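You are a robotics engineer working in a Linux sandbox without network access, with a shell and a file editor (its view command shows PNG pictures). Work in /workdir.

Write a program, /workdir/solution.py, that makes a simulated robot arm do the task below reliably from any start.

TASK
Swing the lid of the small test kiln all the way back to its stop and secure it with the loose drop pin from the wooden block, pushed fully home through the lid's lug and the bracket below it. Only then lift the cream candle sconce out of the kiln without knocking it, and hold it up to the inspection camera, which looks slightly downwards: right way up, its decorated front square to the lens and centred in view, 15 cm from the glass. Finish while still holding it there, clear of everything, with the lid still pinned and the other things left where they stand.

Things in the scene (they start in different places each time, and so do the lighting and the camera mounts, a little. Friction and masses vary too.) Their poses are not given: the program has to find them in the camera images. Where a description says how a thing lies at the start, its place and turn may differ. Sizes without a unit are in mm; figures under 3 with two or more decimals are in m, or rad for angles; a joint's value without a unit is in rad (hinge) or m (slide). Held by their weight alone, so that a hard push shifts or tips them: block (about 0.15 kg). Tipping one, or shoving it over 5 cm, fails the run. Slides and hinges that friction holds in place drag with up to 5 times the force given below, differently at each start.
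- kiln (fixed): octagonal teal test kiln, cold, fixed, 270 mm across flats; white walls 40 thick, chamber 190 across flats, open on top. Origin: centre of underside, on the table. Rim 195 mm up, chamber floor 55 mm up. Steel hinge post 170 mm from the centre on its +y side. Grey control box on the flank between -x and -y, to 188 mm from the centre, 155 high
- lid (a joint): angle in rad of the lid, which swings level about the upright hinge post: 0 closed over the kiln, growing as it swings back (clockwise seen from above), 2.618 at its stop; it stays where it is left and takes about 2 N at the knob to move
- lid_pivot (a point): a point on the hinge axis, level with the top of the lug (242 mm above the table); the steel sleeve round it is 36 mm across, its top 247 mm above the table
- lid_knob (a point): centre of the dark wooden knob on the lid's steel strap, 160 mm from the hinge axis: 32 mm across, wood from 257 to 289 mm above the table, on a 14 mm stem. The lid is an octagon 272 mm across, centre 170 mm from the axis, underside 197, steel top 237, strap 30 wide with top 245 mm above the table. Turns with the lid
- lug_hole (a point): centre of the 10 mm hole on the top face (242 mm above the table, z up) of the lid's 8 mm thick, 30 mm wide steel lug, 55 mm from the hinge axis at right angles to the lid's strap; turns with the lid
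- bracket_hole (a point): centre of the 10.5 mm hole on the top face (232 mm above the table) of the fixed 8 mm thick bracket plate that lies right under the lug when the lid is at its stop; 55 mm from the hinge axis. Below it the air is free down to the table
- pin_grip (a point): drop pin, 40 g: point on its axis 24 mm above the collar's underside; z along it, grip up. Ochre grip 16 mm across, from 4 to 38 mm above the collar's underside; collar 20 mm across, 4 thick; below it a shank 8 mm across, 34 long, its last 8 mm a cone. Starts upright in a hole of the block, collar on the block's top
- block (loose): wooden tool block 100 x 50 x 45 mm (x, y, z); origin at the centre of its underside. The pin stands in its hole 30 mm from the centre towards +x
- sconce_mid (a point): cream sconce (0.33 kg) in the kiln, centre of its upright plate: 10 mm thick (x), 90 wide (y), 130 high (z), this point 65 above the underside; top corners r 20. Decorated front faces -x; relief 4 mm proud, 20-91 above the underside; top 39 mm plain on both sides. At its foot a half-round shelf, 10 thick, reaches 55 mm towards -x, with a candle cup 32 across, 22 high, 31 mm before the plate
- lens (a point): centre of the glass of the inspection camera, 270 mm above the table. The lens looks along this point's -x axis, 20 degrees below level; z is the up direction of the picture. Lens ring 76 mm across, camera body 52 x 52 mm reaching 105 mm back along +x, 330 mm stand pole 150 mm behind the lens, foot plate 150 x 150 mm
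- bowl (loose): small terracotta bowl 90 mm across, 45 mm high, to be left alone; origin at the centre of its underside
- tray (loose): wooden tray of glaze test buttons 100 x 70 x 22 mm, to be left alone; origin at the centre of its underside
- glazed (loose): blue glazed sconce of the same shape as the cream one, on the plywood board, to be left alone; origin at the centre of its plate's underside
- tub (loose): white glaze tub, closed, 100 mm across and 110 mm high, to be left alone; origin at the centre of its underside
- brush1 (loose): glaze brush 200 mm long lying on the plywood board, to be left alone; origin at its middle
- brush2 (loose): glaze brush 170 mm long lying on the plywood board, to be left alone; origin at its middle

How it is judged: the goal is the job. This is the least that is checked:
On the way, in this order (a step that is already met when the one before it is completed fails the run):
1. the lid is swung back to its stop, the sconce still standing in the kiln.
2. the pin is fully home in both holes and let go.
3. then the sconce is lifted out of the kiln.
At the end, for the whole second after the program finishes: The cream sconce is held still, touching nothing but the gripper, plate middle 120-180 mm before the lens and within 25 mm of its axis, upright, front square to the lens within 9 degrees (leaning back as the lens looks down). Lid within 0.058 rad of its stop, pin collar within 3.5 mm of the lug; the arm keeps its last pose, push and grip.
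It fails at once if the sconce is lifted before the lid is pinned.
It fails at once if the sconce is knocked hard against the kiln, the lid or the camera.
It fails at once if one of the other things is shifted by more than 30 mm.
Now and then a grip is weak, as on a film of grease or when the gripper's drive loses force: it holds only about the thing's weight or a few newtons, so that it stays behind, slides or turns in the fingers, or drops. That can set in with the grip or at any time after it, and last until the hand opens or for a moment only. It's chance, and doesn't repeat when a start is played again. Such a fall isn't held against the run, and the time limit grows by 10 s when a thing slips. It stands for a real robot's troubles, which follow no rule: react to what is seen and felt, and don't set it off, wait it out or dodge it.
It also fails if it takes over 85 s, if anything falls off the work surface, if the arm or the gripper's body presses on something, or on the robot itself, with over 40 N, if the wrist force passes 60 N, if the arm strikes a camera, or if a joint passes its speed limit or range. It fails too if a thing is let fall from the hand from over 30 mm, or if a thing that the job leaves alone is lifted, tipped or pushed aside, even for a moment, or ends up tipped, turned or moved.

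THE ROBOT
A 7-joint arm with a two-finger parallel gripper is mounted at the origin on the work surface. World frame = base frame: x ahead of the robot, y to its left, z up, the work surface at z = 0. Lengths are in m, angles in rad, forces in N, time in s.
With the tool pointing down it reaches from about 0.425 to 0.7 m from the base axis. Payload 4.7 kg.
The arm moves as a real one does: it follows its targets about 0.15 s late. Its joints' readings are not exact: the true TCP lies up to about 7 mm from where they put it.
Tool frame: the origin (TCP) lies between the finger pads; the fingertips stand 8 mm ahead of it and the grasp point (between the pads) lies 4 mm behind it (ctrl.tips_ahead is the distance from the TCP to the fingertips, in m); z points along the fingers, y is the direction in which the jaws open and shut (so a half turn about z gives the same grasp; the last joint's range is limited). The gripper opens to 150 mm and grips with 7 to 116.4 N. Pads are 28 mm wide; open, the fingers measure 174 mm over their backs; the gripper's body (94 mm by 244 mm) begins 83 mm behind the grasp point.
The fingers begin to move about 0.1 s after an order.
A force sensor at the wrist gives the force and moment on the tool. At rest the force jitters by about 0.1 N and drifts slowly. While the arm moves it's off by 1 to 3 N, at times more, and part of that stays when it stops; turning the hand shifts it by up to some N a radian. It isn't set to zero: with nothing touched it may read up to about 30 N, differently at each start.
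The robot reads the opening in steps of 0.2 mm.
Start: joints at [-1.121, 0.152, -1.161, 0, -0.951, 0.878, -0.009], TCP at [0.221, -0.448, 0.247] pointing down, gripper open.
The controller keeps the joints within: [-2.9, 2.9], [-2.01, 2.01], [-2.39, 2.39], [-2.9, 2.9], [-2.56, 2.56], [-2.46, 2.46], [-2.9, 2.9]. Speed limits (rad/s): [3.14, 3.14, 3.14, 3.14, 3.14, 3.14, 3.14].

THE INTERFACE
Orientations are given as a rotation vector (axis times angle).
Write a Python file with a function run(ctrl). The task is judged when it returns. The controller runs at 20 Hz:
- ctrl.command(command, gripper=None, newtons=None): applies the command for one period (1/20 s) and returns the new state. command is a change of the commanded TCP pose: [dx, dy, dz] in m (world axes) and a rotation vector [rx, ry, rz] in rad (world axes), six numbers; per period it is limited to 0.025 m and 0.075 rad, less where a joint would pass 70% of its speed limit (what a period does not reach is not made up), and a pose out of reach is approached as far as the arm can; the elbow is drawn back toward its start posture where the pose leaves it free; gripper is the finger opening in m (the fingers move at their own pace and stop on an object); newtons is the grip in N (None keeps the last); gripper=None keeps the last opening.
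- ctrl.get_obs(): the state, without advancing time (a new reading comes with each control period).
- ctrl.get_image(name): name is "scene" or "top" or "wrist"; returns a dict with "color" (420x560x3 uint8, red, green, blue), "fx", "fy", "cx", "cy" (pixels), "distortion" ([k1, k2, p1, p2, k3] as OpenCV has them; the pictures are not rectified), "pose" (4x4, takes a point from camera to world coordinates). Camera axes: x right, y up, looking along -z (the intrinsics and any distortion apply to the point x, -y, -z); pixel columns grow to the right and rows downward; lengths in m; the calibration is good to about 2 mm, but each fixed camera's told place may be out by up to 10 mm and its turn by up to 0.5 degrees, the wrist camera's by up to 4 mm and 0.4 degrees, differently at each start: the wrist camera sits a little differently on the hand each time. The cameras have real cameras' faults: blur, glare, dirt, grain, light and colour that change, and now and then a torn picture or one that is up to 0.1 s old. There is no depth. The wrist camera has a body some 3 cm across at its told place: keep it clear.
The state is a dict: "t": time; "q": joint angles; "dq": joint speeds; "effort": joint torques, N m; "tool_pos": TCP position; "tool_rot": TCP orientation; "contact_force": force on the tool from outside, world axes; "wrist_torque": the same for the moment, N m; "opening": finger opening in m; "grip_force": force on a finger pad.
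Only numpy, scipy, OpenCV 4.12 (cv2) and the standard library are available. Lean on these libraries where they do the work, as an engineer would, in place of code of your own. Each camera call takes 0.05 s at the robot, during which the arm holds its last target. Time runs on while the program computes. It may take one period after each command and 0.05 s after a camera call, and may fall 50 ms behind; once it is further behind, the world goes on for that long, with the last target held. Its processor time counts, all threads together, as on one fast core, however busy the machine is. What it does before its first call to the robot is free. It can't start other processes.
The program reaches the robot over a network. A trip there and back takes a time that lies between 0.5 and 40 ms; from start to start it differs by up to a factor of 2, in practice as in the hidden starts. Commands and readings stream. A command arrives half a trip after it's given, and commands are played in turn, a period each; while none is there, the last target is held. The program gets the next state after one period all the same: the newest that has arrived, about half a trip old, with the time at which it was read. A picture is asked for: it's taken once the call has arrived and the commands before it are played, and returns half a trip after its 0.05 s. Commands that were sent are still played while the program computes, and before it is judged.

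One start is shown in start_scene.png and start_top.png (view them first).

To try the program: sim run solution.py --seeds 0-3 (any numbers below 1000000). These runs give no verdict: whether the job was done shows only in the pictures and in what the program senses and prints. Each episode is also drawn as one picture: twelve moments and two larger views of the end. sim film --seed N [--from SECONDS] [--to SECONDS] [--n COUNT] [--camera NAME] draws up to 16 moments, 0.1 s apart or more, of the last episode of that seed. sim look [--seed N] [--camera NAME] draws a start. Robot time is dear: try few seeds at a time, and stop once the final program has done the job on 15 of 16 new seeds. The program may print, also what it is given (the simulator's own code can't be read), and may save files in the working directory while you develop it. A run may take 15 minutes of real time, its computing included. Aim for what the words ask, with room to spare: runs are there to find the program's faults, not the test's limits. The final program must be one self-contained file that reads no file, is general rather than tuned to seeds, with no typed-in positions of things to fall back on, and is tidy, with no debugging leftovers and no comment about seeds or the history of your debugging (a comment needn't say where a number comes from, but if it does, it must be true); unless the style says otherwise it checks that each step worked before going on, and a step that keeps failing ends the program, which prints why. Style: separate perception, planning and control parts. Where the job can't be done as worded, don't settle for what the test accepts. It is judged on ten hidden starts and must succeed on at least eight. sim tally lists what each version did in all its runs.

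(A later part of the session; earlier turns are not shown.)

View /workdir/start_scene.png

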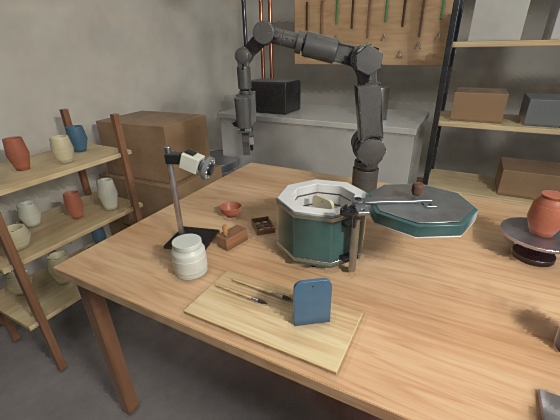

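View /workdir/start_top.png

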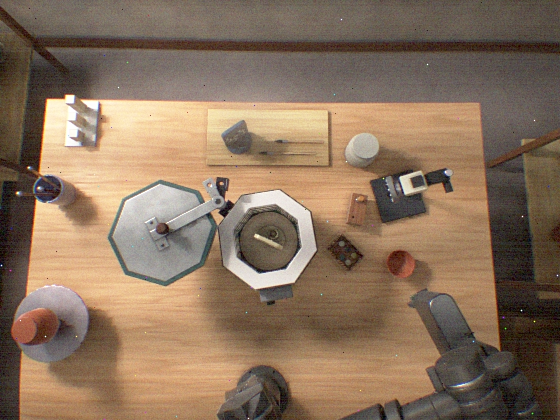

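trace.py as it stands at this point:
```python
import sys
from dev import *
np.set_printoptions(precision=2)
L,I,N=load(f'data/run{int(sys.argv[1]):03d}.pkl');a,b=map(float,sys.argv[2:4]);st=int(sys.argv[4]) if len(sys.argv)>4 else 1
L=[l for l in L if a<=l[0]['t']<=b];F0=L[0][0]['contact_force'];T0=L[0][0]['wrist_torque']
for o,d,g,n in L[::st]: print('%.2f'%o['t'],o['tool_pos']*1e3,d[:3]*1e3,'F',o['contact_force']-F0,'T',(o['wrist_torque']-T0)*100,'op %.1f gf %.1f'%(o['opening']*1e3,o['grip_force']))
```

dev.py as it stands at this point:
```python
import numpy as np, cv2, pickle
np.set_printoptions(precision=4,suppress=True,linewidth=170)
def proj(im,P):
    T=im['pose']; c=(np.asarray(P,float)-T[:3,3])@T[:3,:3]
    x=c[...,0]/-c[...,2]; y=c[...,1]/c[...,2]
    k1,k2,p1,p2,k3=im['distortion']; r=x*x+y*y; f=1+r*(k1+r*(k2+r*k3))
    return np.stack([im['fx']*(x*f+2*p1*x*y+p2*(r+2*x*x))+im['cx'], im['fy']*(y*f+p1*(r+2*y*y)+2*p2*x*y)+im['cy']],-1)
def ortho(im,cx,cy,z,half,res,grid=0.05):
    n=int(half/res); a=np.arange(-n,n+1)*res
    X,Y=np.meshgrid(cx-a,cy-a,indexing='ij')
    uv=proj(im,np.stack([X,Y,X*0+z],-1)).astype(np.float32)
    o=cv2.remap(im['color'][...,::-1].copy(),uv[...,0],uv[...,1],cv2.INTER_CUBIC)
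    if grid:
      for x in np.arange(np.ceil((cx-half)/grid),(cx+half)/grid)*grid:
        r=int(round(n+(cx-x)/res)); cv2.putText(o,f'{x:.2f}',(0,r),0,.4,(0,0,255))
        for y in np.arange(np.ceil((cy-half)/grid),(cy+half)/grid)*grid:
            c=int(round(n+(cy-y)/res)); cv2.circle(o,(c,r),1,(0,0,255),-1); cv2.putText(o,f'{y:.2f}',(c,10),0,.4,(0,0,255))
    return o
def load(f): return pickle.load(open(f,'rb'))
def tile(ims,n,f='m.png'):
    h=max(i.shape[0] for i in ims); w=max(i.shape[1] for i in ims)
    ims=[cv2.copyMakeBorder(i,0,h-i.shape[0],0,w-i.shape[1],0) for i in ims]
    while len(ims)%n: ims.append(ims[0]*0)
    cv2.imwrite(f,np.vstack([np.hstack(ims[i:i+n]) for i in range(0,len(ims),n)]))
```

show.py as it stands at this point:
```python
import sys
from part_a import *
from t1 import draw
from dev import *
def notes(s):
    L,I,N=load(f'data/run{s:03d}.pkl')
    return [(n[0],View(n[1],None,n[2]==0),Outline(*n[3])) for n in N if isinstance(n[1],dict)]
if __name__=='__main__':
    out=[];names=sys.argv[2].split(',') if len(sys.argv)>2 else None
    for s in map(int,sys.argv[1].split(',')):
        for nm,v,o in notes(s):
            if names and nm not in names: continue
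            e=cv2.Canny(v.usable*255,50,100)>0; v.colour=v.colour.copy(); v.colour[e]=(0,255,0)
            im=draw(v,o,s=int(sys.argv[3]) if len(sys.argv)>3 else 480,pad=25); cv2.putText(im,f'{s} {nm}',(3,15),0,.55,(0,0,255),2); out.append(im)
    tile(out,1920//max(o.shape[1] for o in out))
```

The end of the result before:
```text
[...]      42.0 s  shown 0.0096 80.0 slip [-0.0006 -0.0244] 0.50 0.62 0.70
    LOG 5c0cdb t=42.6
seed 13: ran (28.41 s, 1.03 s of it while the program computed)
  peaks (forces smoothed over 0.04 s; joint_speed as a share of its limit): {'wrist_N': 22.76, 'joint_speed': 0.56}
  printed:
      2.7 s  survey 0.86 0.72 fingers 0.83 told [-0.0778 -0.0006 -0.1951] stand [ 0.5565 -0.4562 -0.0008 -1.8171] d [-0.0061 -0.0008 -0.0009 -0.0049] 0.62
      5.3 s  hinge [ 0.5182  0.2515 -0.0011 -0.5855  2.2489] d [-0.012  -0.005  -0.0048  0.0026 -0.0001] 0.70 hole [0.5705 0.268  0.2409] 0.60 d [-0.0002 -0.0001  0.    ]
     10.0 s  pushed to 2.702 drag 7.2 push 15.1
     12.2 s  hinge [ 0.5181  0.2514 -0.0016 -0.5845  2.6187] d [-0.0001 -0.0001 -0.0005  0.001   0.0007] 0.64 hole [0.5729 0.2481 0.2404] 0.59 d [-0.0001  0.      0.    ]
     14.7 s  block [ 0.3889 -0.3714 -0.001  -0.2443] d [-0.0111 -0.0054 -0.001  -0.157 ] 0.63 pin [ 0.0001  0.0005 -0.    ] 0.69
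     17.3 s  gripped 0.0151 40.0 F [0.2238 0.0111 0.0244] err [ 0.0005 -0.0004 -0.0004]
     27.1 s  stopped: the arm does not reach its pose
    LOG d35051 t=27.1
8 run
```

```bash
cd /workdir; python3 trace.py 13 20.5 27 2| cut -c1-100; echo; python3 trace.py 10 20.5 24 2| cut -c1-100;echo;  python3 trace.py 4 30.5 38 3| cut -c1-100; python3 trace.py 8 41.5 44 | cut -c1-150; python3 show.py 4,7,8,9,11,12 sconce,home,side,final 380
```

View /workdir/m.png

```text
20.54 [565.42 224.74 322.51] [0.92 3.71 0.3 ] F [0. 0. 0.] T [0. 0. 0.] op 15.1 gf 40.0
20.64 [569.41 243.75 323.4 ] [0.06 0.26 0.02] F [-1.72 -4.12  0.15] T [-33.33  17.78  -2.76] op 15.1
20.74 [570.92 250.73 324.  ] [-0. -0. -0.] F [-2.63 -5.42  0.68] T [-43.09  21.33  -4.59] op 15.1 gf
20.84 [571.97 250.77 323.38] [ 0.8  -1.11 -1.29] F [-2.54 -6.09  0.  ] T [-56.33  19.53  -3.79] op 1
20.94 [572.6  250.67 322.51] [-0.   -0.21  0.04] F [-2.6  -5.68 -0.06] T [-54.03  21.9   -4.25] op 1
21.04 [574.42 249.25 322.93] [-0.45  0.16  0.01] F [-2.67 -6.42  0.16] T [-56.8   20.18  -3.77] op 1
21.14 [575.66 247.42 322.56] [-0.72  0.67 -0.09] F [-2.72 -5.88  1.1 ] T [-56.65  20.1   -3.49] op 1
21.24 [574.98 245.6  319.12] [-0.21  0.79  0.73] F [-2.55 -5.25 -0.45] T [-55.84  20.77  -3.04] op 1
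21.34 [574.6  244.68 317.46] [0.24 0.69 1.26] F [-2.43 -5.78 -0.2 ] T [-55.85  19.04  -2.83] op 15.1
21.44 [573.86 244.38 318.45] [0.06 0.28 0.07] F [-2.53 -6.07  0.61] T [-55.79  16.65  -1.36] op 15.1
21.54 [572.99 244.82 320.25] [ 0.53  0.12 -0.16] F [-3.01 -6.4  -0.28] T [-55.78  20.32  -3.5 ] op 1
21.64 [573.23 247.34 323.28] [ 0.05 -0.52 -1.32] F [-3.28 -6.14  0.96] T [-53.85  20.84  -3.12] op 1
21.74 [572.77 249.7  322.32] [ 0.02 -1.09 -0.36] F [-3.1  -6.18 -0.87] T [-52.29  19.13  -2.17] op 1
21.84 [572.49 251.27 322.82] [ 0.22 -0.87 -0.19] F [-2.58 -6.19  2.17] T [-53.79  20.01  -3.85] op 1
21.94 [572.19 252.12 318.91] [ 0.18 -0.6   0.81] F [-2.76 -5.38 -0.44] T [-51.97  17.28  -3.93] op 1
22.04 [571.97 252.16 317.76] [ 0.06 -0.3   1.06] F [-2.67 -5.86 -0.49] T [-53.28  20.9   -3.68] op 1
22.14 [573.08 250.4  318.74] [-0.01  0.08  0.11] F [-2.37 -6.49  0.32] T [-55.62  17.93  -3.56] op 1
22.24 [573.85 246.66 318.85] [-0.5   1.19 -0.14] F [-2.65 -6.12  0.09] T [-54.93  20.77  -3.51] op 1
22.34 [574.83 243.74 319.87] [-0.35  1.43 -0.2 ] F [-2.82 -6.06  0.55] T [-55.74  18.02  -2.08] op 1
22.44 [575.72 241.88 320.31] [-0.41  0.78 -0.4 ] F [-2.8  -5.93  0.57] T [-55.21  17.91  -2.33] op 1
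22.54 [574.81 245.03 320.47] [-0.24  0.19 -0.06] F [-2.82 -4.74 -0.26] T [-44.81  20.03  -1.62] op 1
22.64 [572.6  250.12 321.53] [ 0.68 -1.47 -0.25] F [-2.99 -6.07 -0.15] T [-52.44  21.77  -3.63] op 1
22.74 [570.74 254.59 322.35] [ 0.84 -1.97 -0.46] F [-2.26 -5.59 -0.09] T [-55.29  19.55  -3.69] op 1
22.84 [570.73 254.7  322.93] [ 0.74 -0.73 -0.27] F [-2.8  -4.82  0.27] T [-48.98  24.24  -3.2 ] op 1
22.94 [573.21 249.35 322.46] [-0.57  0.5  -0.22] F [-3.04 -5.91  0.34] T [-57.26  21.95  -3.44] op 1
23.04 [575.43 244.65 320.42] [-0.96  1.79  0.56] F [-2.51 -5.61 -0.46] T [-54.86  17.73  -3.56] op 1
23.14 [576.82 240.5  319.9 ] [-0.8   1.49  0.6 ] F [-2.22 -7.61  0.28] T [-76.63  12.73  -2.6 ] op 1
23.24 [575.59 244.33 320.4 ] [-0.35  0.37  0.03] F [-3.27 -5.68  0.11] T [-52.36  18.42  -3.66] op 1
23.34 [573.06 250.2  320.7 ] [ 0.8  -1.5  -0.06] F [-1.99 -6.45 -0.55] T [-57.73  17.36  -3.55] op 1
23.44 [570.89 255.49 320.94] [ 1.  -2.2 -0.2] F [-2.26 -6.33  0.12] T [-47.64  17.85  -2.79] op 15.1
23.54 [571.07 254.49 321.1 ] [ 0.84 -0.69 -0.02] F [-2.91 -6.4   0.65] T [-58.61  19.13  -2.63] op 1
23.64 [573.27 249.17 321.09] [-0.55  0.59 -0.07] F [-2.32 -5.87  0.11] T [-55.98  20.87  -4.17] op 1
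23.74 [575.34 244.55 321.31] [-0.83  1.82 -0.31] F [-2.72 -6.12  0.26] T [-55.52  19.18  -1.77] op 1
23.84 [576.93 240.76 321.21] [-0.82  1.44 -1.25] F [-2.41 -8.16  0.29] T [-75.19  10.15  -3.36] op 1
23.94 [574.45 244.58 319.66] [-0.18  0.36 -1.93] F [-6.24 -2.24  0.6 ] T [-1.34 49.69 -2.17] op 15.1
24.04 [572.59 250.2  316.44] [ 0.67 -1.04  0.  ] F [-2.45 -6.52 -1.37] T [-62.56  14.98  -3.5 ] op 1
24.14 [570.65 254.73 317.04] [ 0.17 -0.26  0.  ] F [-5.21 -0.35  0.85] T [ 1.58 41.93 -0.33] op 15.1
24.24 [571.69 249.09 316.56] [ 0.04 -0.06  0.  ] F [-2.69 -6.21 -0.7 ] T [-59.95  15.7   -3.72] op 1
24.34 [574.12 243.53 318.84] [0.12 0.27 0.24] F [-1.59 -5.44  0.01] T [-55.06  17.05  -3.48] op 15.1
24.44 [576.06 238.63 321.52] [-0.65  1.85 -0.79] F [-2.09 -7.69  1.2 ] T [-76.3   10.92  -3.57] op 1
24.54 [576.05 240.29 321.56] [-0.63  0.76 -0.73] F [-3.24 -4.03  0.56] T [-32.07  23.49  -1.62] op 1
24.64 [574.96 242.86 321.45] [ 0.22 -0.45  0.16] F [-3.45 -6.31 -0.07] T [-55.42  27.46  -2.95] op 1
24.74 [574.95 246.15 321.15] [ 0.13 -1.25 -0.18] F [-2.6  -6.56 -0.02] T [-55.05  15.95  -3.47] op 1
24.84 [574.13 248.33 319.61] [ 0.26 -1.18  0.37] F [-3.47 -5.53  1.12] T [-54.05  21.3   -2.37] op 1
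24.94 [573.14 249.66 317.26] [ 0.36 -0.87  0.9 ] F [-2.76 -5.02 -0.65] T [-53.81  20.25  -2.93] op 1
25.04 [573.33 249.15 317.44] [ 0.35 -0.32  0.5 ] F [-3.8  -4.2   0.93] T [-39.65  25.86  -1.9 ] op 1
25.14 [575.02 244.14 317.12] [-0.51  1.13  0.1 ] F [-2.26 -6.08  0.33] T [-54.43  13.27  -4.25] op 1
25.24 [575.34 239.26 317.49] [-0.3   2.01 -0.01] F [-2.97 -6.41  0.14] T [-55.81  19.49  -3.66] op 1
25.34 [576.41 235.79 319.08] [-0.35  0.95 -0.21] F [-2.17 -7.93 -0.24] T [-76.51  12.59  -3.15] op 1
25.44 [575.76 240.93 321.98] [-0.32  0.24 -1.09] F [-3.54 -4.14  1.62] T [-27.5   29.12  -1.18] op 1
25.54 [573.5  246.36 321.48] [ 0.6  -1.48 -0.5 ] F [-2.67 -6.64 -1.15] T [-54.77  17.13  -4.25] op 1
25.64 [572.82 251.69 321.99] [ 0.8  -2.12 -0.16] F [-2.27 -6.94  1.16] T [-54.03  13.22  -4.19] op 1
25.74 [573.66 250.78 319.57] [ 0.22 -0.68  0.35] F [-2.37 -6.43 -0.14] T [-54.9   19.45  -3.77] op 1
25.84 [575.72 245.73 317.89] [-0.66  0.46  0.87] F [-2.8  -5.57  0.16] T [-55.43  17.57  -2.38] op 1
25.94 [577.42 241.31 317.57] [-0.74  1.71  0.53] F [-2.67 -5.35  0.31] T [-56.28  18.37  -1.65] op 1
26.04 [578.48 237.49 317.87] [-0.73  1.68  0.07] F [-2.37 -8.49 -0.04] T [-78.73  14.61  -3.79] op 1
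26.14 [576.3  240.82 318.37] [-0.16  0.42 -0.13] F [-5.26 -2.07 -0.56] T [-9.52 39.45 -1.47] op 15.1
26.24 [573.42 246.1  319.09] [ 1.1  -1.39 -0.23] F [-2.02 -7.13 -0.28] T [-66.84  14.68  -2.8 ] op 1
26.34 [570.59 250.93 318.83] [ 1.21 -2.06 -0.17] F [-3.01 -5.38  0.4 ] T [-47.75  23.12  -3.82] op 1
26.44 [570.57 249.93 319.26] [ 0.98 -0.73 -0.03] F [-3.56 -6.28  0.38] T [-57.71  21.73  -2.04] op 1
26.54 [573.02 244.54 321.04] [-0.46  0.92 -0.31] F [-2.24 -6.12  0.22] T [-56.89  21.41  -3.31] op 1
26.64 [575.81 240.09 321.46] [-1.03  1.86 -0.69] F [-2.59 -5.85  0.56] T [-54.58  14.02  -3.13] op 1
26.74 [577.52 236.19 320.88] [-0.99  1.17  0.18] F [-2.43 -8.56  0.23] T [-74.81   9.43  -2.78] op 1
26.84 [576.83 240.86 321.14] [-0.44  0.29 -0.13] F [-3.27 -3.85  0.63] T [-39.96  23.72  -1.03] op 1
26.94 [574.89 246.94 319.33] [ 0.42 -1.65  0.31] F [-3.83 -3.16  0.78] T [-24.64  31.07  -2.07] op 1

20.54 [603.06  79.28 291.78] [-1.7  17.64 13.72] F [0. 0. 0.] T [0. 0. 0.] op 15.1 gf 40.0
20.64 [596.92 114.09 318.89] [-1.16 15.94 10.01] F [ 0.52 -1.95 -3.81] T [ 0.09 11.99 -5.14] op 15.1
20.74 [594.31 148.77 344.28] [ 0.35 10.59 -0.39] F [ 2.44 -1.34 -0.32] T [  2.55   5.98 -10.2 ] op 1
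20.84 [591.18 182.24 356.87] [ 1.41  4.16 -8.15] F [0.53 0.2  1.2 ] T [ 10.09   9.29 -15.46] op 15.1
20.94 [590.91 199.9  352.11] [ 1.03  0.65 -6.36] F [ 0.87 -0.15 -0.08] T [  6.95  15.74 -20.15] op 1
21.04 [593.94 206.32 340.85] [ 0.2   0.07 -1.23] F [0.64 0.71 0.61] T [ 15.73  14.37 -20.23] op 15.1
21.14 [596.86 207.37 327.22] [0. 0. 0.] F [ 0.9  -0.15 -4.26] T [  2.29   7.22 -19.7 ] op 15.1 gf 40
21.24 [598.31 207.75 323.1 ] [0. 0. 0.] F [ 0.37 -0.06 -1.34] T [ 10.53  11.17 -20.08] op 15.1 gf 40
21.34 [599.13 206.03 320.77] [ 0.25 -1.05  0.25] F [ 0.57 -0.07 -1.26] T [  6.38  12.74 -19.55] op 1
21.44 [600.43 202.47 320.28] [-0.33  0.67  0.38] F [ 0.78 -0.04 -2.2 ] T [  1.98  11.54 -19.65] op 1
21.54 [602.11 199.08 320.58] [-0.58  1.43  0.12] F [ 1.24 -0.25 -1.79] T [  0.9   10.34 -17.67] op 1
21.64 [603.65 196.37 321.13] [-0.74  1.35 -0.18] F [ 0.05 -0.39 -1.03] T [  2.67   7.94 -17.69] op 1
21.74 [603.04 195.53 321.04] [-0.45  0.44 -0.12] F [ 1.65 -3.   -2.41] T [-24.42   3.41 -20.69] op 1
21.84 [599.82 201.67 320.83] [ 0.86 -0.66  0.05] F [ 1.25 -1.39 -2.04] T [ -6.15   9.02 -18.4 ] op 1
21.94 [597.17 207.08 320.92] [ 1.19 -2.01  0.02] F [ 0.39 -0.13 -1.65] T [ 11.37  15.66 -18.77] op 1
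22.04 [596.49 209.6  321.47] [ 0.93 -1.17 -0.11] F [-0.37  1.63 -1.08] T [ 27.16  19.37 -18.94] op 1
22.14 [598.59 204.07 321.62] [-0.25 -0.11 -0.16] F [ 0.85 -1.26 -0.85] T [  0.67  12.02 -19.06] op 1
22.24 [600.79 199.19 320.32] [-0.83  1.72  0.22] F [ 0.7  -0.65 -1.78] T [  3.43   9.11 -19.37] op 1
22.34 [602.65 194.89 320.59] [-0.87  1.85  0.22] F [ 0.87 -1.   -0.14] T [ -0.24   9.93 -18.31] op 1
22.44 [602.47 196.01 320.47] [-0.66  0.46  0.02] F [ 1.16 -2.14 -1.85] T [-13.91   3.78 -19.  ] op 1
22.54 [600.38 202.42 320.55] [ 0.47 -0.83 -0.03] F [ 1.07 -0.57 -2.19] T [  8.93  11.62 -20.65] op 1
22.64 [598.59 207.68 320.56] [ 0.78 -2.14  0.03] F [ 0.63 -1.63 -1.13] T [ -3.89  14.85 -19.96] op 1
22.74 [598.6  209.48 320.75] [ 0.57 -1.   -0.07] F [ 0.92  1.33 -1.21] T [ 24.07  14.91 -19.15] op 1
22.84 [600.49 203.87 320.9 ] [-0.35  0.03 -0.06] F [ 0.08 -0.59 -1.53] T [  2.07  10.29 -18.13] op 1
22.94 [602.35 198.92 320.97] [-0.76  1.77 -0.06] F [ 0.29 -0.32 -1.72] T [  1.11   8.53 -16.75] op 1
23.04 [603.27 194.42 320.7 ] [-0.71  1.75  0.02] F [ 1.26 -2.82 -0.98] T [-18.04   4.95 -18.42] op 1
23.14 [601.51 197.08 320.64] [-0.08  0.44  0.1 ] F [ 0.89 -1.86 -0.52] T [-15.11   5.63 -18.05] op 1
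23.24 [599.16 202.89 320.83] [ 0.93 -1.17 -0.01] F [-0.88  0.67 -1.22] T [ 21.51  25.97 -17.13] op 1
23.34 [598.38 208.38 321.02] [ 0.57 -2.19 -0.1 ] F [ 1.03 -2.04 -1.18] T [  4.39  11.37 -19.56] op 1
23.44 [598.33 208.36 321.32] [ 0.49 -0.89 -0.13] F [ 0.03 -0.13 -0.99] T [  3.51  13.34 -19.91] op 1
23.54 [600.24 202.96 321.3 ] [-0.43  0.51 -0.02] F [ 0.84 -0.79 -1.06] T [  2.77  11.06 -19.83] op 1
23.64 [601.93 198.22 321.37] [-0.73  1.82 -0.07] F [ 0.95 -1.19 -0.91] T [  1.33  11.49 -19.18] op 1
23.74 [603.24 194.23 321.39] [-0.67  1.43  0.02] F [ 1.56 -2.85 -1.41] T [-20.85   4.33 -19.99] op 1
23.84 [601.66 197.97 320.55] [-0.21  0.36  0.07] F [-0.66  3.98 -1.42] T [ 54.75  20.95 -16.57] op 1
23.94 [599.17 203.41 319.13] [ 0.88 -1.32  0.58] F [ 0.94 -0.67 -2.21] T [ -7.32   6.95 -18.59] op 1

30.51 [496.93 143.57 209.03] [ 0.03  0.02 -0.03] F [0. 0. 0.] T [0. 0. 0.] op 44.0 gf 0.0
30.66 [499.84 146.76 207.87] [ 0.  0. -0.] F [-0.11 -0.32 -0.25] T [-4.94  1.67  0.91] op 44.0 gf 0.
30.81 [500.21 150.07 208.55] [-0.25 -0.08 -0.03] F [-0.51 -1.18  0.7 ] T [-5.69  3.88  0.53] op 44.0
30.96 [499.13 154.   208.69] [ 0.18 -1.09 -0.07] F [-0.19 -0.6  -0.47] T [-3.82  4.32  0.58] op 44.0
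31.11 [497.97 156.08 208.7 ] [ 0.38 -0.77 -0.  ] F [-0.3  -0.56 -0.49] T [-4.17  5.47  0.96] op 44.0
31.26 [498.58 154.19 208.71] [ 0.06 -0.11  0.  ] F [-0.11 -1.77  0.15] T [-12.41   1.58  -0.  ] op 4
31.41 [499.53 149.12 208.71] [-0.23  1.41  0.01] F [-0.49 -1.06  0.08] T [-7.93  4.77  0.02] op 44.0
31.56 [500.63 146.24 208.8 ] [-0.31  1.01 -0.01] F [-0.81 -1.99  0.21] T [-13.53   3.35  -1.1 ] op 4
31.71 [499.07 151.57 208.81] [ 0.28 -0.96 -0.  ] F [-1.26  0.58  0.49] T [4.7  8.19 0.21] op 44.0 gf
31.86 [497.58 156.41 208.81] [ 0.46 -1.49  0.01] F [-0.38 -0.86 -0.23] T [-4.25  5.28  0.4 ] op 44.0
32.01 [498.11 154.81 208.82] [ 0.16 -0.48  0.  ] F [ 0.15 -0.74  0.07] T [-3.38  3.    0.98] op 44.0
32.16 [500.03 148.42 208.82] [-0.53  1.68 -0.  ] F [-0.56 -0.55 -0.8 ] T [-8.17  3.93  0.78] op 44.0
32.31 [500.9 145.3 208.8] [-0.44  0.74 -0.  ] F [ 0.35 -3.07 -0.79] T [-31.54  -0.47   0.3 ] op 44.0
32.46 [498.26 153.04 208.85] [ 0.51 -1.3   0.02] F [-0.2  -1.86 -0.69] T [-19.56   1.71   0.44] op 4
32.61 [496.4  158.24 208.81] [ 0.64 -1.72  0.03] F [-1.8   2.31 -0.01] T [26.79 15.3   1.54] op 44.0
32.76 [498.24 152.45 208.81] [-0.28  0.86  0.03] F [-0.1  -0.3   0.62] T [-6.44  3.86  0.98] op 44.0
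32.91 [499.6  147.95 208.81] [-0.41  1.39  0.02] F [-0.83 -1.22  0.13] T [-6.22  3.87  0.04] op 44.0
33.06 [500.15 146.01 208.79] [-0.27  0.52  0.02] F [ 0.3  -3.3  -0.44] T [-29.59  -2.15  -0.88] op 4
33.21 [497.87 153.64 208.8 ] [ 0.52 -1.48  0.03] F [-0.34 -0.23 -0.15] T [-2.79  3.75  0.22] op 44.0
33.36 [496.28 158.65 208.81] [ 0.53 -1.52  0.02] F [-1.07  2.59  0.  ] T [25.77 15.27  2.13] op 44.0
33.51 [498.23 152.51 208.81] [-0.31  0.88  0.03] F [-0.59 -0.26  0.11] T [-6.1   2.71  0.58] op 44.0
33.66 [499.79 147.41 208.81] [-0.46  1.55 -1.89] F [-0.54 -0.77  0.36] T [-7.53  5.77  0.85] op 44.0
33.81 [501.07 148.63 207.67] [-0.6   0.45 -4.82] F [-0.41 -0.8   2.08] T [-14.07   2.27   0.25] op 4
33.96 [497.65 155.21 194.64] [ 0.71 -1.67 -5.  ] F [-0.95 -1.49  0.84] T [-7.86  5.22  0.67] op 44.0
34.11 [495.73 157.34 179.38] [ 0.9  -0.84 -3.13] F [-0.42  1.23 -0.93] T [10.09  9.86  0.86] op 44.0
34.26 [498.62 150.8  167.28] [-0.51  1.37 -0.18] F [-0.22 -0.47 -0.75] T [-7.11  1.78  0.76] op 44.0
34.41 [500.99 146.14 163.87] [-0.78  1.46 -0.  ] F [-1.15 -1.25 -0.45] T [-5.25  3.9   0.71] op 44.0
34.56 [499.03 150.94 162.4 ] [ 0.4  -0.88 -0.  ] F [-1.45  1.6   0.12] T [27.36 12.75 -0.09] op 44.0
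34.71 [497.07 157.17 162.26] [ 0.38 -1.36  0.36] F [-1.91  3.67  0.35] T [39.51 17.15  2.38] op 44.0
34.86 [498.53 152.52 162.24] [-0.22  0.71  0.05] F [-0.19 -0.51 -0.82] T [-4.68  2.46  0.43] op 44.0
35.01 [499.43 149.47 162.24] [-0.31  0.98  0.  ] F [-0.2  -0.99  0.09] T [-5.57  3.39  0.34] op 44.0
35.16 [499.79 148.36 162.9 ] [-0.11  0.53 -0.12] F [-0.4  -0.47  0.43] T [-6.77  3.    0.57] op 44.0
35.31 [498.46 152.18 163.33] [ 0.23 -0.84 -0.15] F [-0.36 -1.21 -0.28] T [-5.36  4.06 -0.4 ] op 44.0
35.46 [497.31 155.16 163.48] [ 0.37 -0.98 -0.07] F [-0.34 -0.59  0.12] T [-4.58  5.38  0.17] op 44.0
35.61 [496.98 156.26 163.47] [ 0.17 -0.51 -0.01] F [-0.49 -0.67 -0.22] T [-4.29  4.81  1.01] op 44.0
35.76 [498.52 151.22 163.46] [-0.34  1.1   0.  ] F [-0.1  -0.24  0.45] T [-7.01  3.38  0.36] op 44.0
35.91 [499.73 147.15 163.46] [-0.4   1.31  0.  ] F [-0.09 -1.04  0.1 ] T [-6.24  4.77  0.89] op 44.0
36.06 [499.44 148.33 163.65] [-0.18  0.32  0.01] F [-0.62  0.57 -0.16] T [7.3  8.62 1.35] op 44.0 gf
36.21 [497.86 154.52 163.96] [ 0.4  -1.55 -0.11] F [-0.05 -0.05 -0.14] T [-1.4   4.97  1.27] op 44.0
36.36 [496.89 157.58 163.98] [ 0.42 -1.17 -0.02] F [-1.03  0.91  0.18] T [9.49 9.4  0.66] op 44.0 gf
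36.51 [498.98 150.93 163.98] [-0.41  1.27  0.01] F [-0.28 -0.7  -0.47] T [-4.73  4.25  0.86] op 44.0
36.66 [500.42 146.07 163.99] [-0.46  1.54  0.01] F [-0.59 -0.72  0.38] T [-5.87  3.36  0.9 ] op 44.0
36.81 [499.48 149.92 163.98] [ 0.11  0.2  -0.01] F [-0.74 -0.81  0.3 ] T [-5.85  3.35  0.53] op 44.0
36.96 [497.83 156.36 163.98] [ 0.45 -1.79 -0.01] F [-0.04 -0.91 -0.07] T [-7.86  3.44  0.63] op 44.0
37.11 [498.23 155.67 163.98] [ 0.18 -0.59 -0.02] F [-0.21 -0.6  -0.99] T [-1.45  6.32  1.27] op 44.0
37.26 [500.08 149.58 163.98] [-0.52  1.5  -0.01] F [-0.99 -0.88 -0.01] T [-8.94  5.71  1.15] op 44.0
37.41 [501.26 145.47 164.52] [-0.39  1.18 -0.09] F [ 0.38 -2.38  0.14] T [-24.69  -1.52  -0.22] op 4
37.56 [499.23 152.04 164.34] [ 0.53 -0.98  0.09] F [-0.47 -0.6  -0.  ] T [-7.19  4.11  0.62] op 44.0
37.71 [497.4  157.64 164.25] [ 0.07 -0.12  0.01] F [-1.1   2.9  -0.11] T [30.12 13.97  2.11] op 23.7
37.86 [498.61 154.34 164.18] [ 0.01 -0.02  0.  ] F [-1.11  0.3   0.46] T [15.06 16.99 -1.72] op 9.6 
41.50 [ 504.12 -300.51  322.54] [-0.68 -3.43 -9.59] F [0. 0. 0.] T [0. 0. 0.] op 9.8 gf 65.0
41.55 [ 502.73 -306.4   312.72] [-0.6  -3.   -8.42] F [-1.35 -0.13  0.25] T [-4.05 -1.94  0.02] op 9.8 gf 65.0
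41.60 [ 501.37 -311.42  302.8 ] [-0.5  -2.52 -7.05] F [-0.81 -2.82  0.28] T [-30.     8.53  -2.12] op 9.8 gf 65.0
41.65 [ 500.55 -314.49  293.17] [-0.4 -2.  -5.6] F [-1.54  0.03 -0.24] T [ 4.79  0.71 -2.16] op 9.8 gf 65.0
41.70 [ 500.05 -317.09  284.57] [-0.3  -1.49 -4.17] F [-0.17  1.1  -0.18] T [ 9.12 -6.05  1.35] op 9.8 gf 65.0
41.75 [ 499.38 -319.75  277.37] [-0.2  -1.02 -2.87] F [-1.21  1.22 -0.76] T [ 2.12 -3.01 -0.05] op 9.8 gf 65.0
41.80 [ 498.88 -321.91  271.58] [-0.13 -0.64 -1.78] F [-1.98 -0.08 -1.06] T [-3.05  7.22 -3.45] op 9.8 gf 65.0
41.85 [ 499.3  -323.18  267.17] [-0.07 -0.34 -0.96] F [ 0.12 -1.05 -1.17] T [-2.4   3.06 -1.24] op 9.8 gf 65.0
41.90 [ 500.25 -323.64  264.22] [-0.03 -0.15 -0.41] F [-0.72 -0.77 -1.14] T [ 3.81 -2.4   0.25] op 9.8 gf 65.0
41.95 [ 501.06 -323.72  262.47] [-0.01 -0.04 -0.12] F [-0.09  0.05 -0.28] T [ 5.56 -3.84  0.72] op 9.8 gf 65.0
42.00 [ 501.53 -323.77  261.55] [-0.   -0.01 -0.02] F [-0.08  0.43 -0.43] T [ 5.73 -2.68  0.19] op 9.8 gf 65.0
42.05 [ 501.74 -323.9   261.13] [ 0. -0.  0.] F [-0.34  0.37 -0.13] T [ 2.81  1.7  -0.6 ] op 9.8 gf 65.0
42.10 [ 501.94 -323.98  260.99] [ 0. -0.  0.] F [-0.67  0.19  0.03] T [ 4.17  3.23 -1.71] op 9.8 gf 65.0
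42.15 [ 502.23 -324.02  260.99] [ 0. -0.  0.] F [-0.65  0.1   0.07] T [ 0.51  3.21 -0.82] op 9.8 gf 65.0
42.20 [ 502.63 -323.82  261.01] [ 0.69  1.21 -0.31] F [-0.72  0.34  0.12] T [ 0.87  3.99 -1.09] op 9.8 gf 65.0
42.25 [ 503.16 -323.45  261.02] [ 0.16  0.52 -0.16] F [-0.53  0.15  0.19] T [ 0.96  4.75 -1.45] op 9.8 gf 65.0
42.30 [ 503.85 -322.77  260.95] [-0.16  0.09 -0.08] F [-0.8  -0.01  0.04] T [-0.34  5.29 -0.99] op 9.8 gf 65.0
42.35 [ 504.66 -321.83  260.84] [-0.39 -0.26 -0.01] F [-0.98  0.09  0.41] T [ 7.46  1.72 -1.44] op 9.8 gf 65.0
42.40 [ 505.4  -321.03  260.7 ] [-0.56 -0.55  0.04] F [-0.56  0.84  0.49] T [ 5.96  2.21 -0.42] op 9.8 gf 65.0
42.45 [ 505.99 -320.39  260.45] [-0.61 -0.64  0.08] F [0.65 0.34 0.25] T [ 3.23 -3.38  1.66] op 9.8 gf 65.0
42.50 [ 505.98 -319.71  260.22] [-0.57 -0.61  0.16] F [ 0.37 -0.13 -0.4 ] T [5.09 0.5  1.29] op 9.8 gf 65.0
42.55 [ 505.6  -319.09  260.21] [-0.28 -0.61  0.18] F [-0.49  0.33  0.01] T [ 7.44  6.59 -1.15] op 9.8 gf 65.0
42.60 [ 505.39 -318.76  260.3 ] [ 0.03 -0.58  0.1 ] F [-0.26  0.59 -0.15] T [ 6.81  5.28 -2.03] op 9.8 gf 65.0
42.65 [ 505.27 -318.67  260.45] [ 0.11 -0.44  0.01] F [-0.17  0.35  0.16] T [ 6.42  4.89 -0.41] op 9.8 gf 65.0
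42.70 [ 505.18 -318.81  260.49] [ 0.11 -0.26 -0.07] F [0.38 0.37 0.5 ] T [4.46 3.25 0.05] op 9.8 gf 65.0
```

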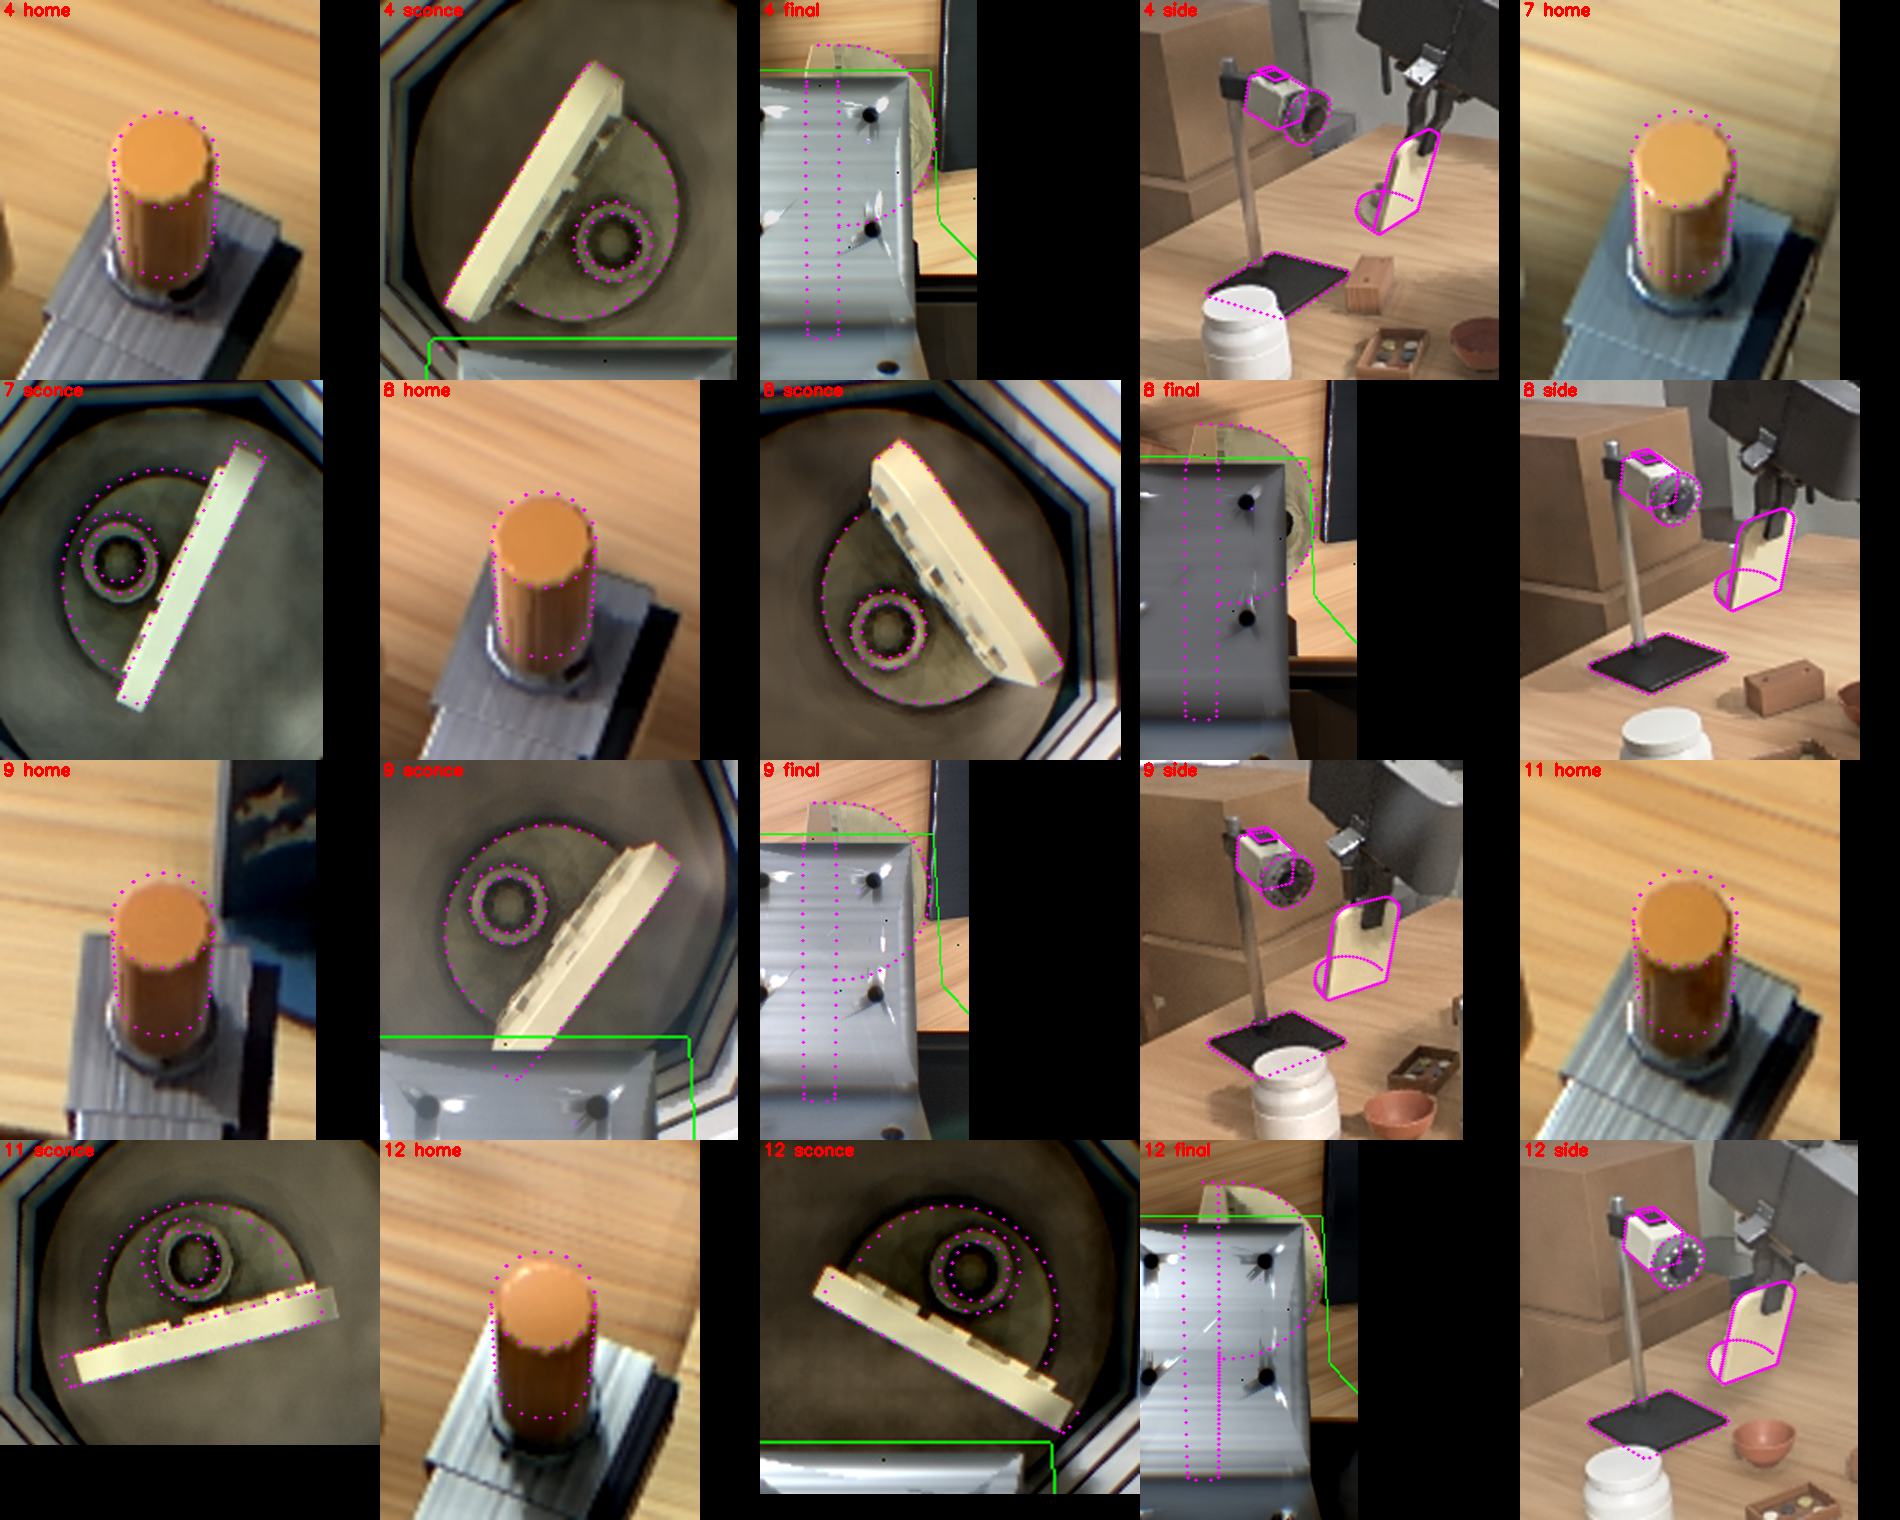

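```bash
cd /workdir; cat > j1.py <<'E'
from dev import *
import sys
from scipy.spatial.transform import Rotation as R
try:
    import matplotlib; matplotlib.use('Agg'); import matplotlib.pyplot as plt
except Exception as e: plt=None
rows=[]
for s in map(int,sys.argv[1].split(',')):
    L,I,N=load(f'data/run{s:03d}.pkl')
    t=np.array([l[0]['t'] for l in L]);P=np.array([l[0]['tool_pos'] for l in L]);C=np.array([.221,-.448,.247])+np.cumsum([l[1][:3] for l in L],0)
    Cd=np.array([np.interp(t-.13,t,c) for c in C.T]).T
    az=np.arctan2(P[:,1],P[:,0]);e=P-Cd
    et=-e[:,0]*np.sin(az)+e[:,1]*np.cos(az);er=e[:,0]*np.cos(az)+e[:,1]*np.sin(az)
    eff=np.array([l[0]['effort'][0] for l in L]); v=np.gradient(np.arctan2(C[:,1],C[:,0]),t)*.6
    im=np.full((300,1900,3),255,np.uint8)
    for y in (-10,-5,0,5,10): cv2.line(im,(0,150-y*12),(1900,150-y*12),(210,210,210))
    for x in range(0,45): cv2.putText(im,str(x),(x*43,295),0,.35,(0,0,0))
    for y,c in ((v*300,(0,180,0)),(eff*8,(200,200,0)),(er*12000,(255,150,150)),(et*12000,(0,0,255))):
        cv2.polylines(im,[np.c_[t*43,150-np.clip(y,-150,150)].astype(np.int32)],False,c,1,cv2.LINE_AA)
    cv2.putText(im,str(s),(5,15),0,.6,(0,0,0)); rows.append(im)
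tile(rows,1)
E
python3 j1.py 0,1,2,3,5,6; python3 - <<'E'
from dev import *
L,I,N=load('/workdir/data/run002.pkl')
for l in L:
    if 15.8<l[0]['t']<17.6: print(round(l[0]['t'],2),round(l[0]['q'][0],4),round(l[0]['dq'][0],3),round(l[0]['effort'][0],2))
L,I,N=load('/workdir/data/run008.pkl')
print([(round(l[0]['t'],2),round(l[0]['grip_force'],1)) for a,l in zip(L,L[1:]) if abs(a[0]['grip_force']-l[0]['grip_force'])>.3 and l[0]['t']>36])
E
```

View /workdir/m.png

```text
15.85 -0.3683 0.085 4.11
15.9 -0.3641 0.079 3.72
15.95 -0.3605 0.07 3.68
16.0 -0.3573 0.057 3.68
16.05 -0.3546 0.05 3.67
16.1 -0.3523 0.043 3.68
16.15 -0.3504 0.037 3.0
16.2 -0.3487 0.032 0.71
16.25 -0.3472 0.028 -1.98
16.3 -0.3459 0.023 -5.05
16.35 -0.345 0.007 -6.98
16.4 -0.3458 -0.034 -6.31
16.45 -0.3479 -0.046 -3.74
16.5 -0.3501 -0.041 -3.72
16.55 -0.3521 -0.037 -3.72
16.6 -0.3538 -0.033 -3.72
16.65 -0.3554 -0.032 -3.72
16.7 -0.3567 -0.025 -3.71
16.75 -0.3579 -0.02 -3.71
16.8 -0.3588 -0.016 -3.14
16.85 -0.3595 -0.011 -1.91
16.9 -0.36 -0.01 -0.47
16.95 -0.3603 -0.004 1.13
17.0 -0.3604 -0.001 2.77
17.05 -0.3604 0.001 4.43
17.1 -0.3603 0.004 4.28
17.15 -0.3601 0.009 4.27
17.2 -0.3596 0.009 4.45
17.25 -0.359 0.015 4.24
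17.3 -0.3581 0.019 4.22
17.35 -0.357 0.027 5.15
17.4 -0.3553 0.037 3.88
17.45 -0.3536 0.033 3.72
17.5 -0.3521 0.028 3.71
17.55 -0.3507 0.025 3.73
[(36.19, 80.0), (40.85, 67.3), (40.9, 65.3)]
```

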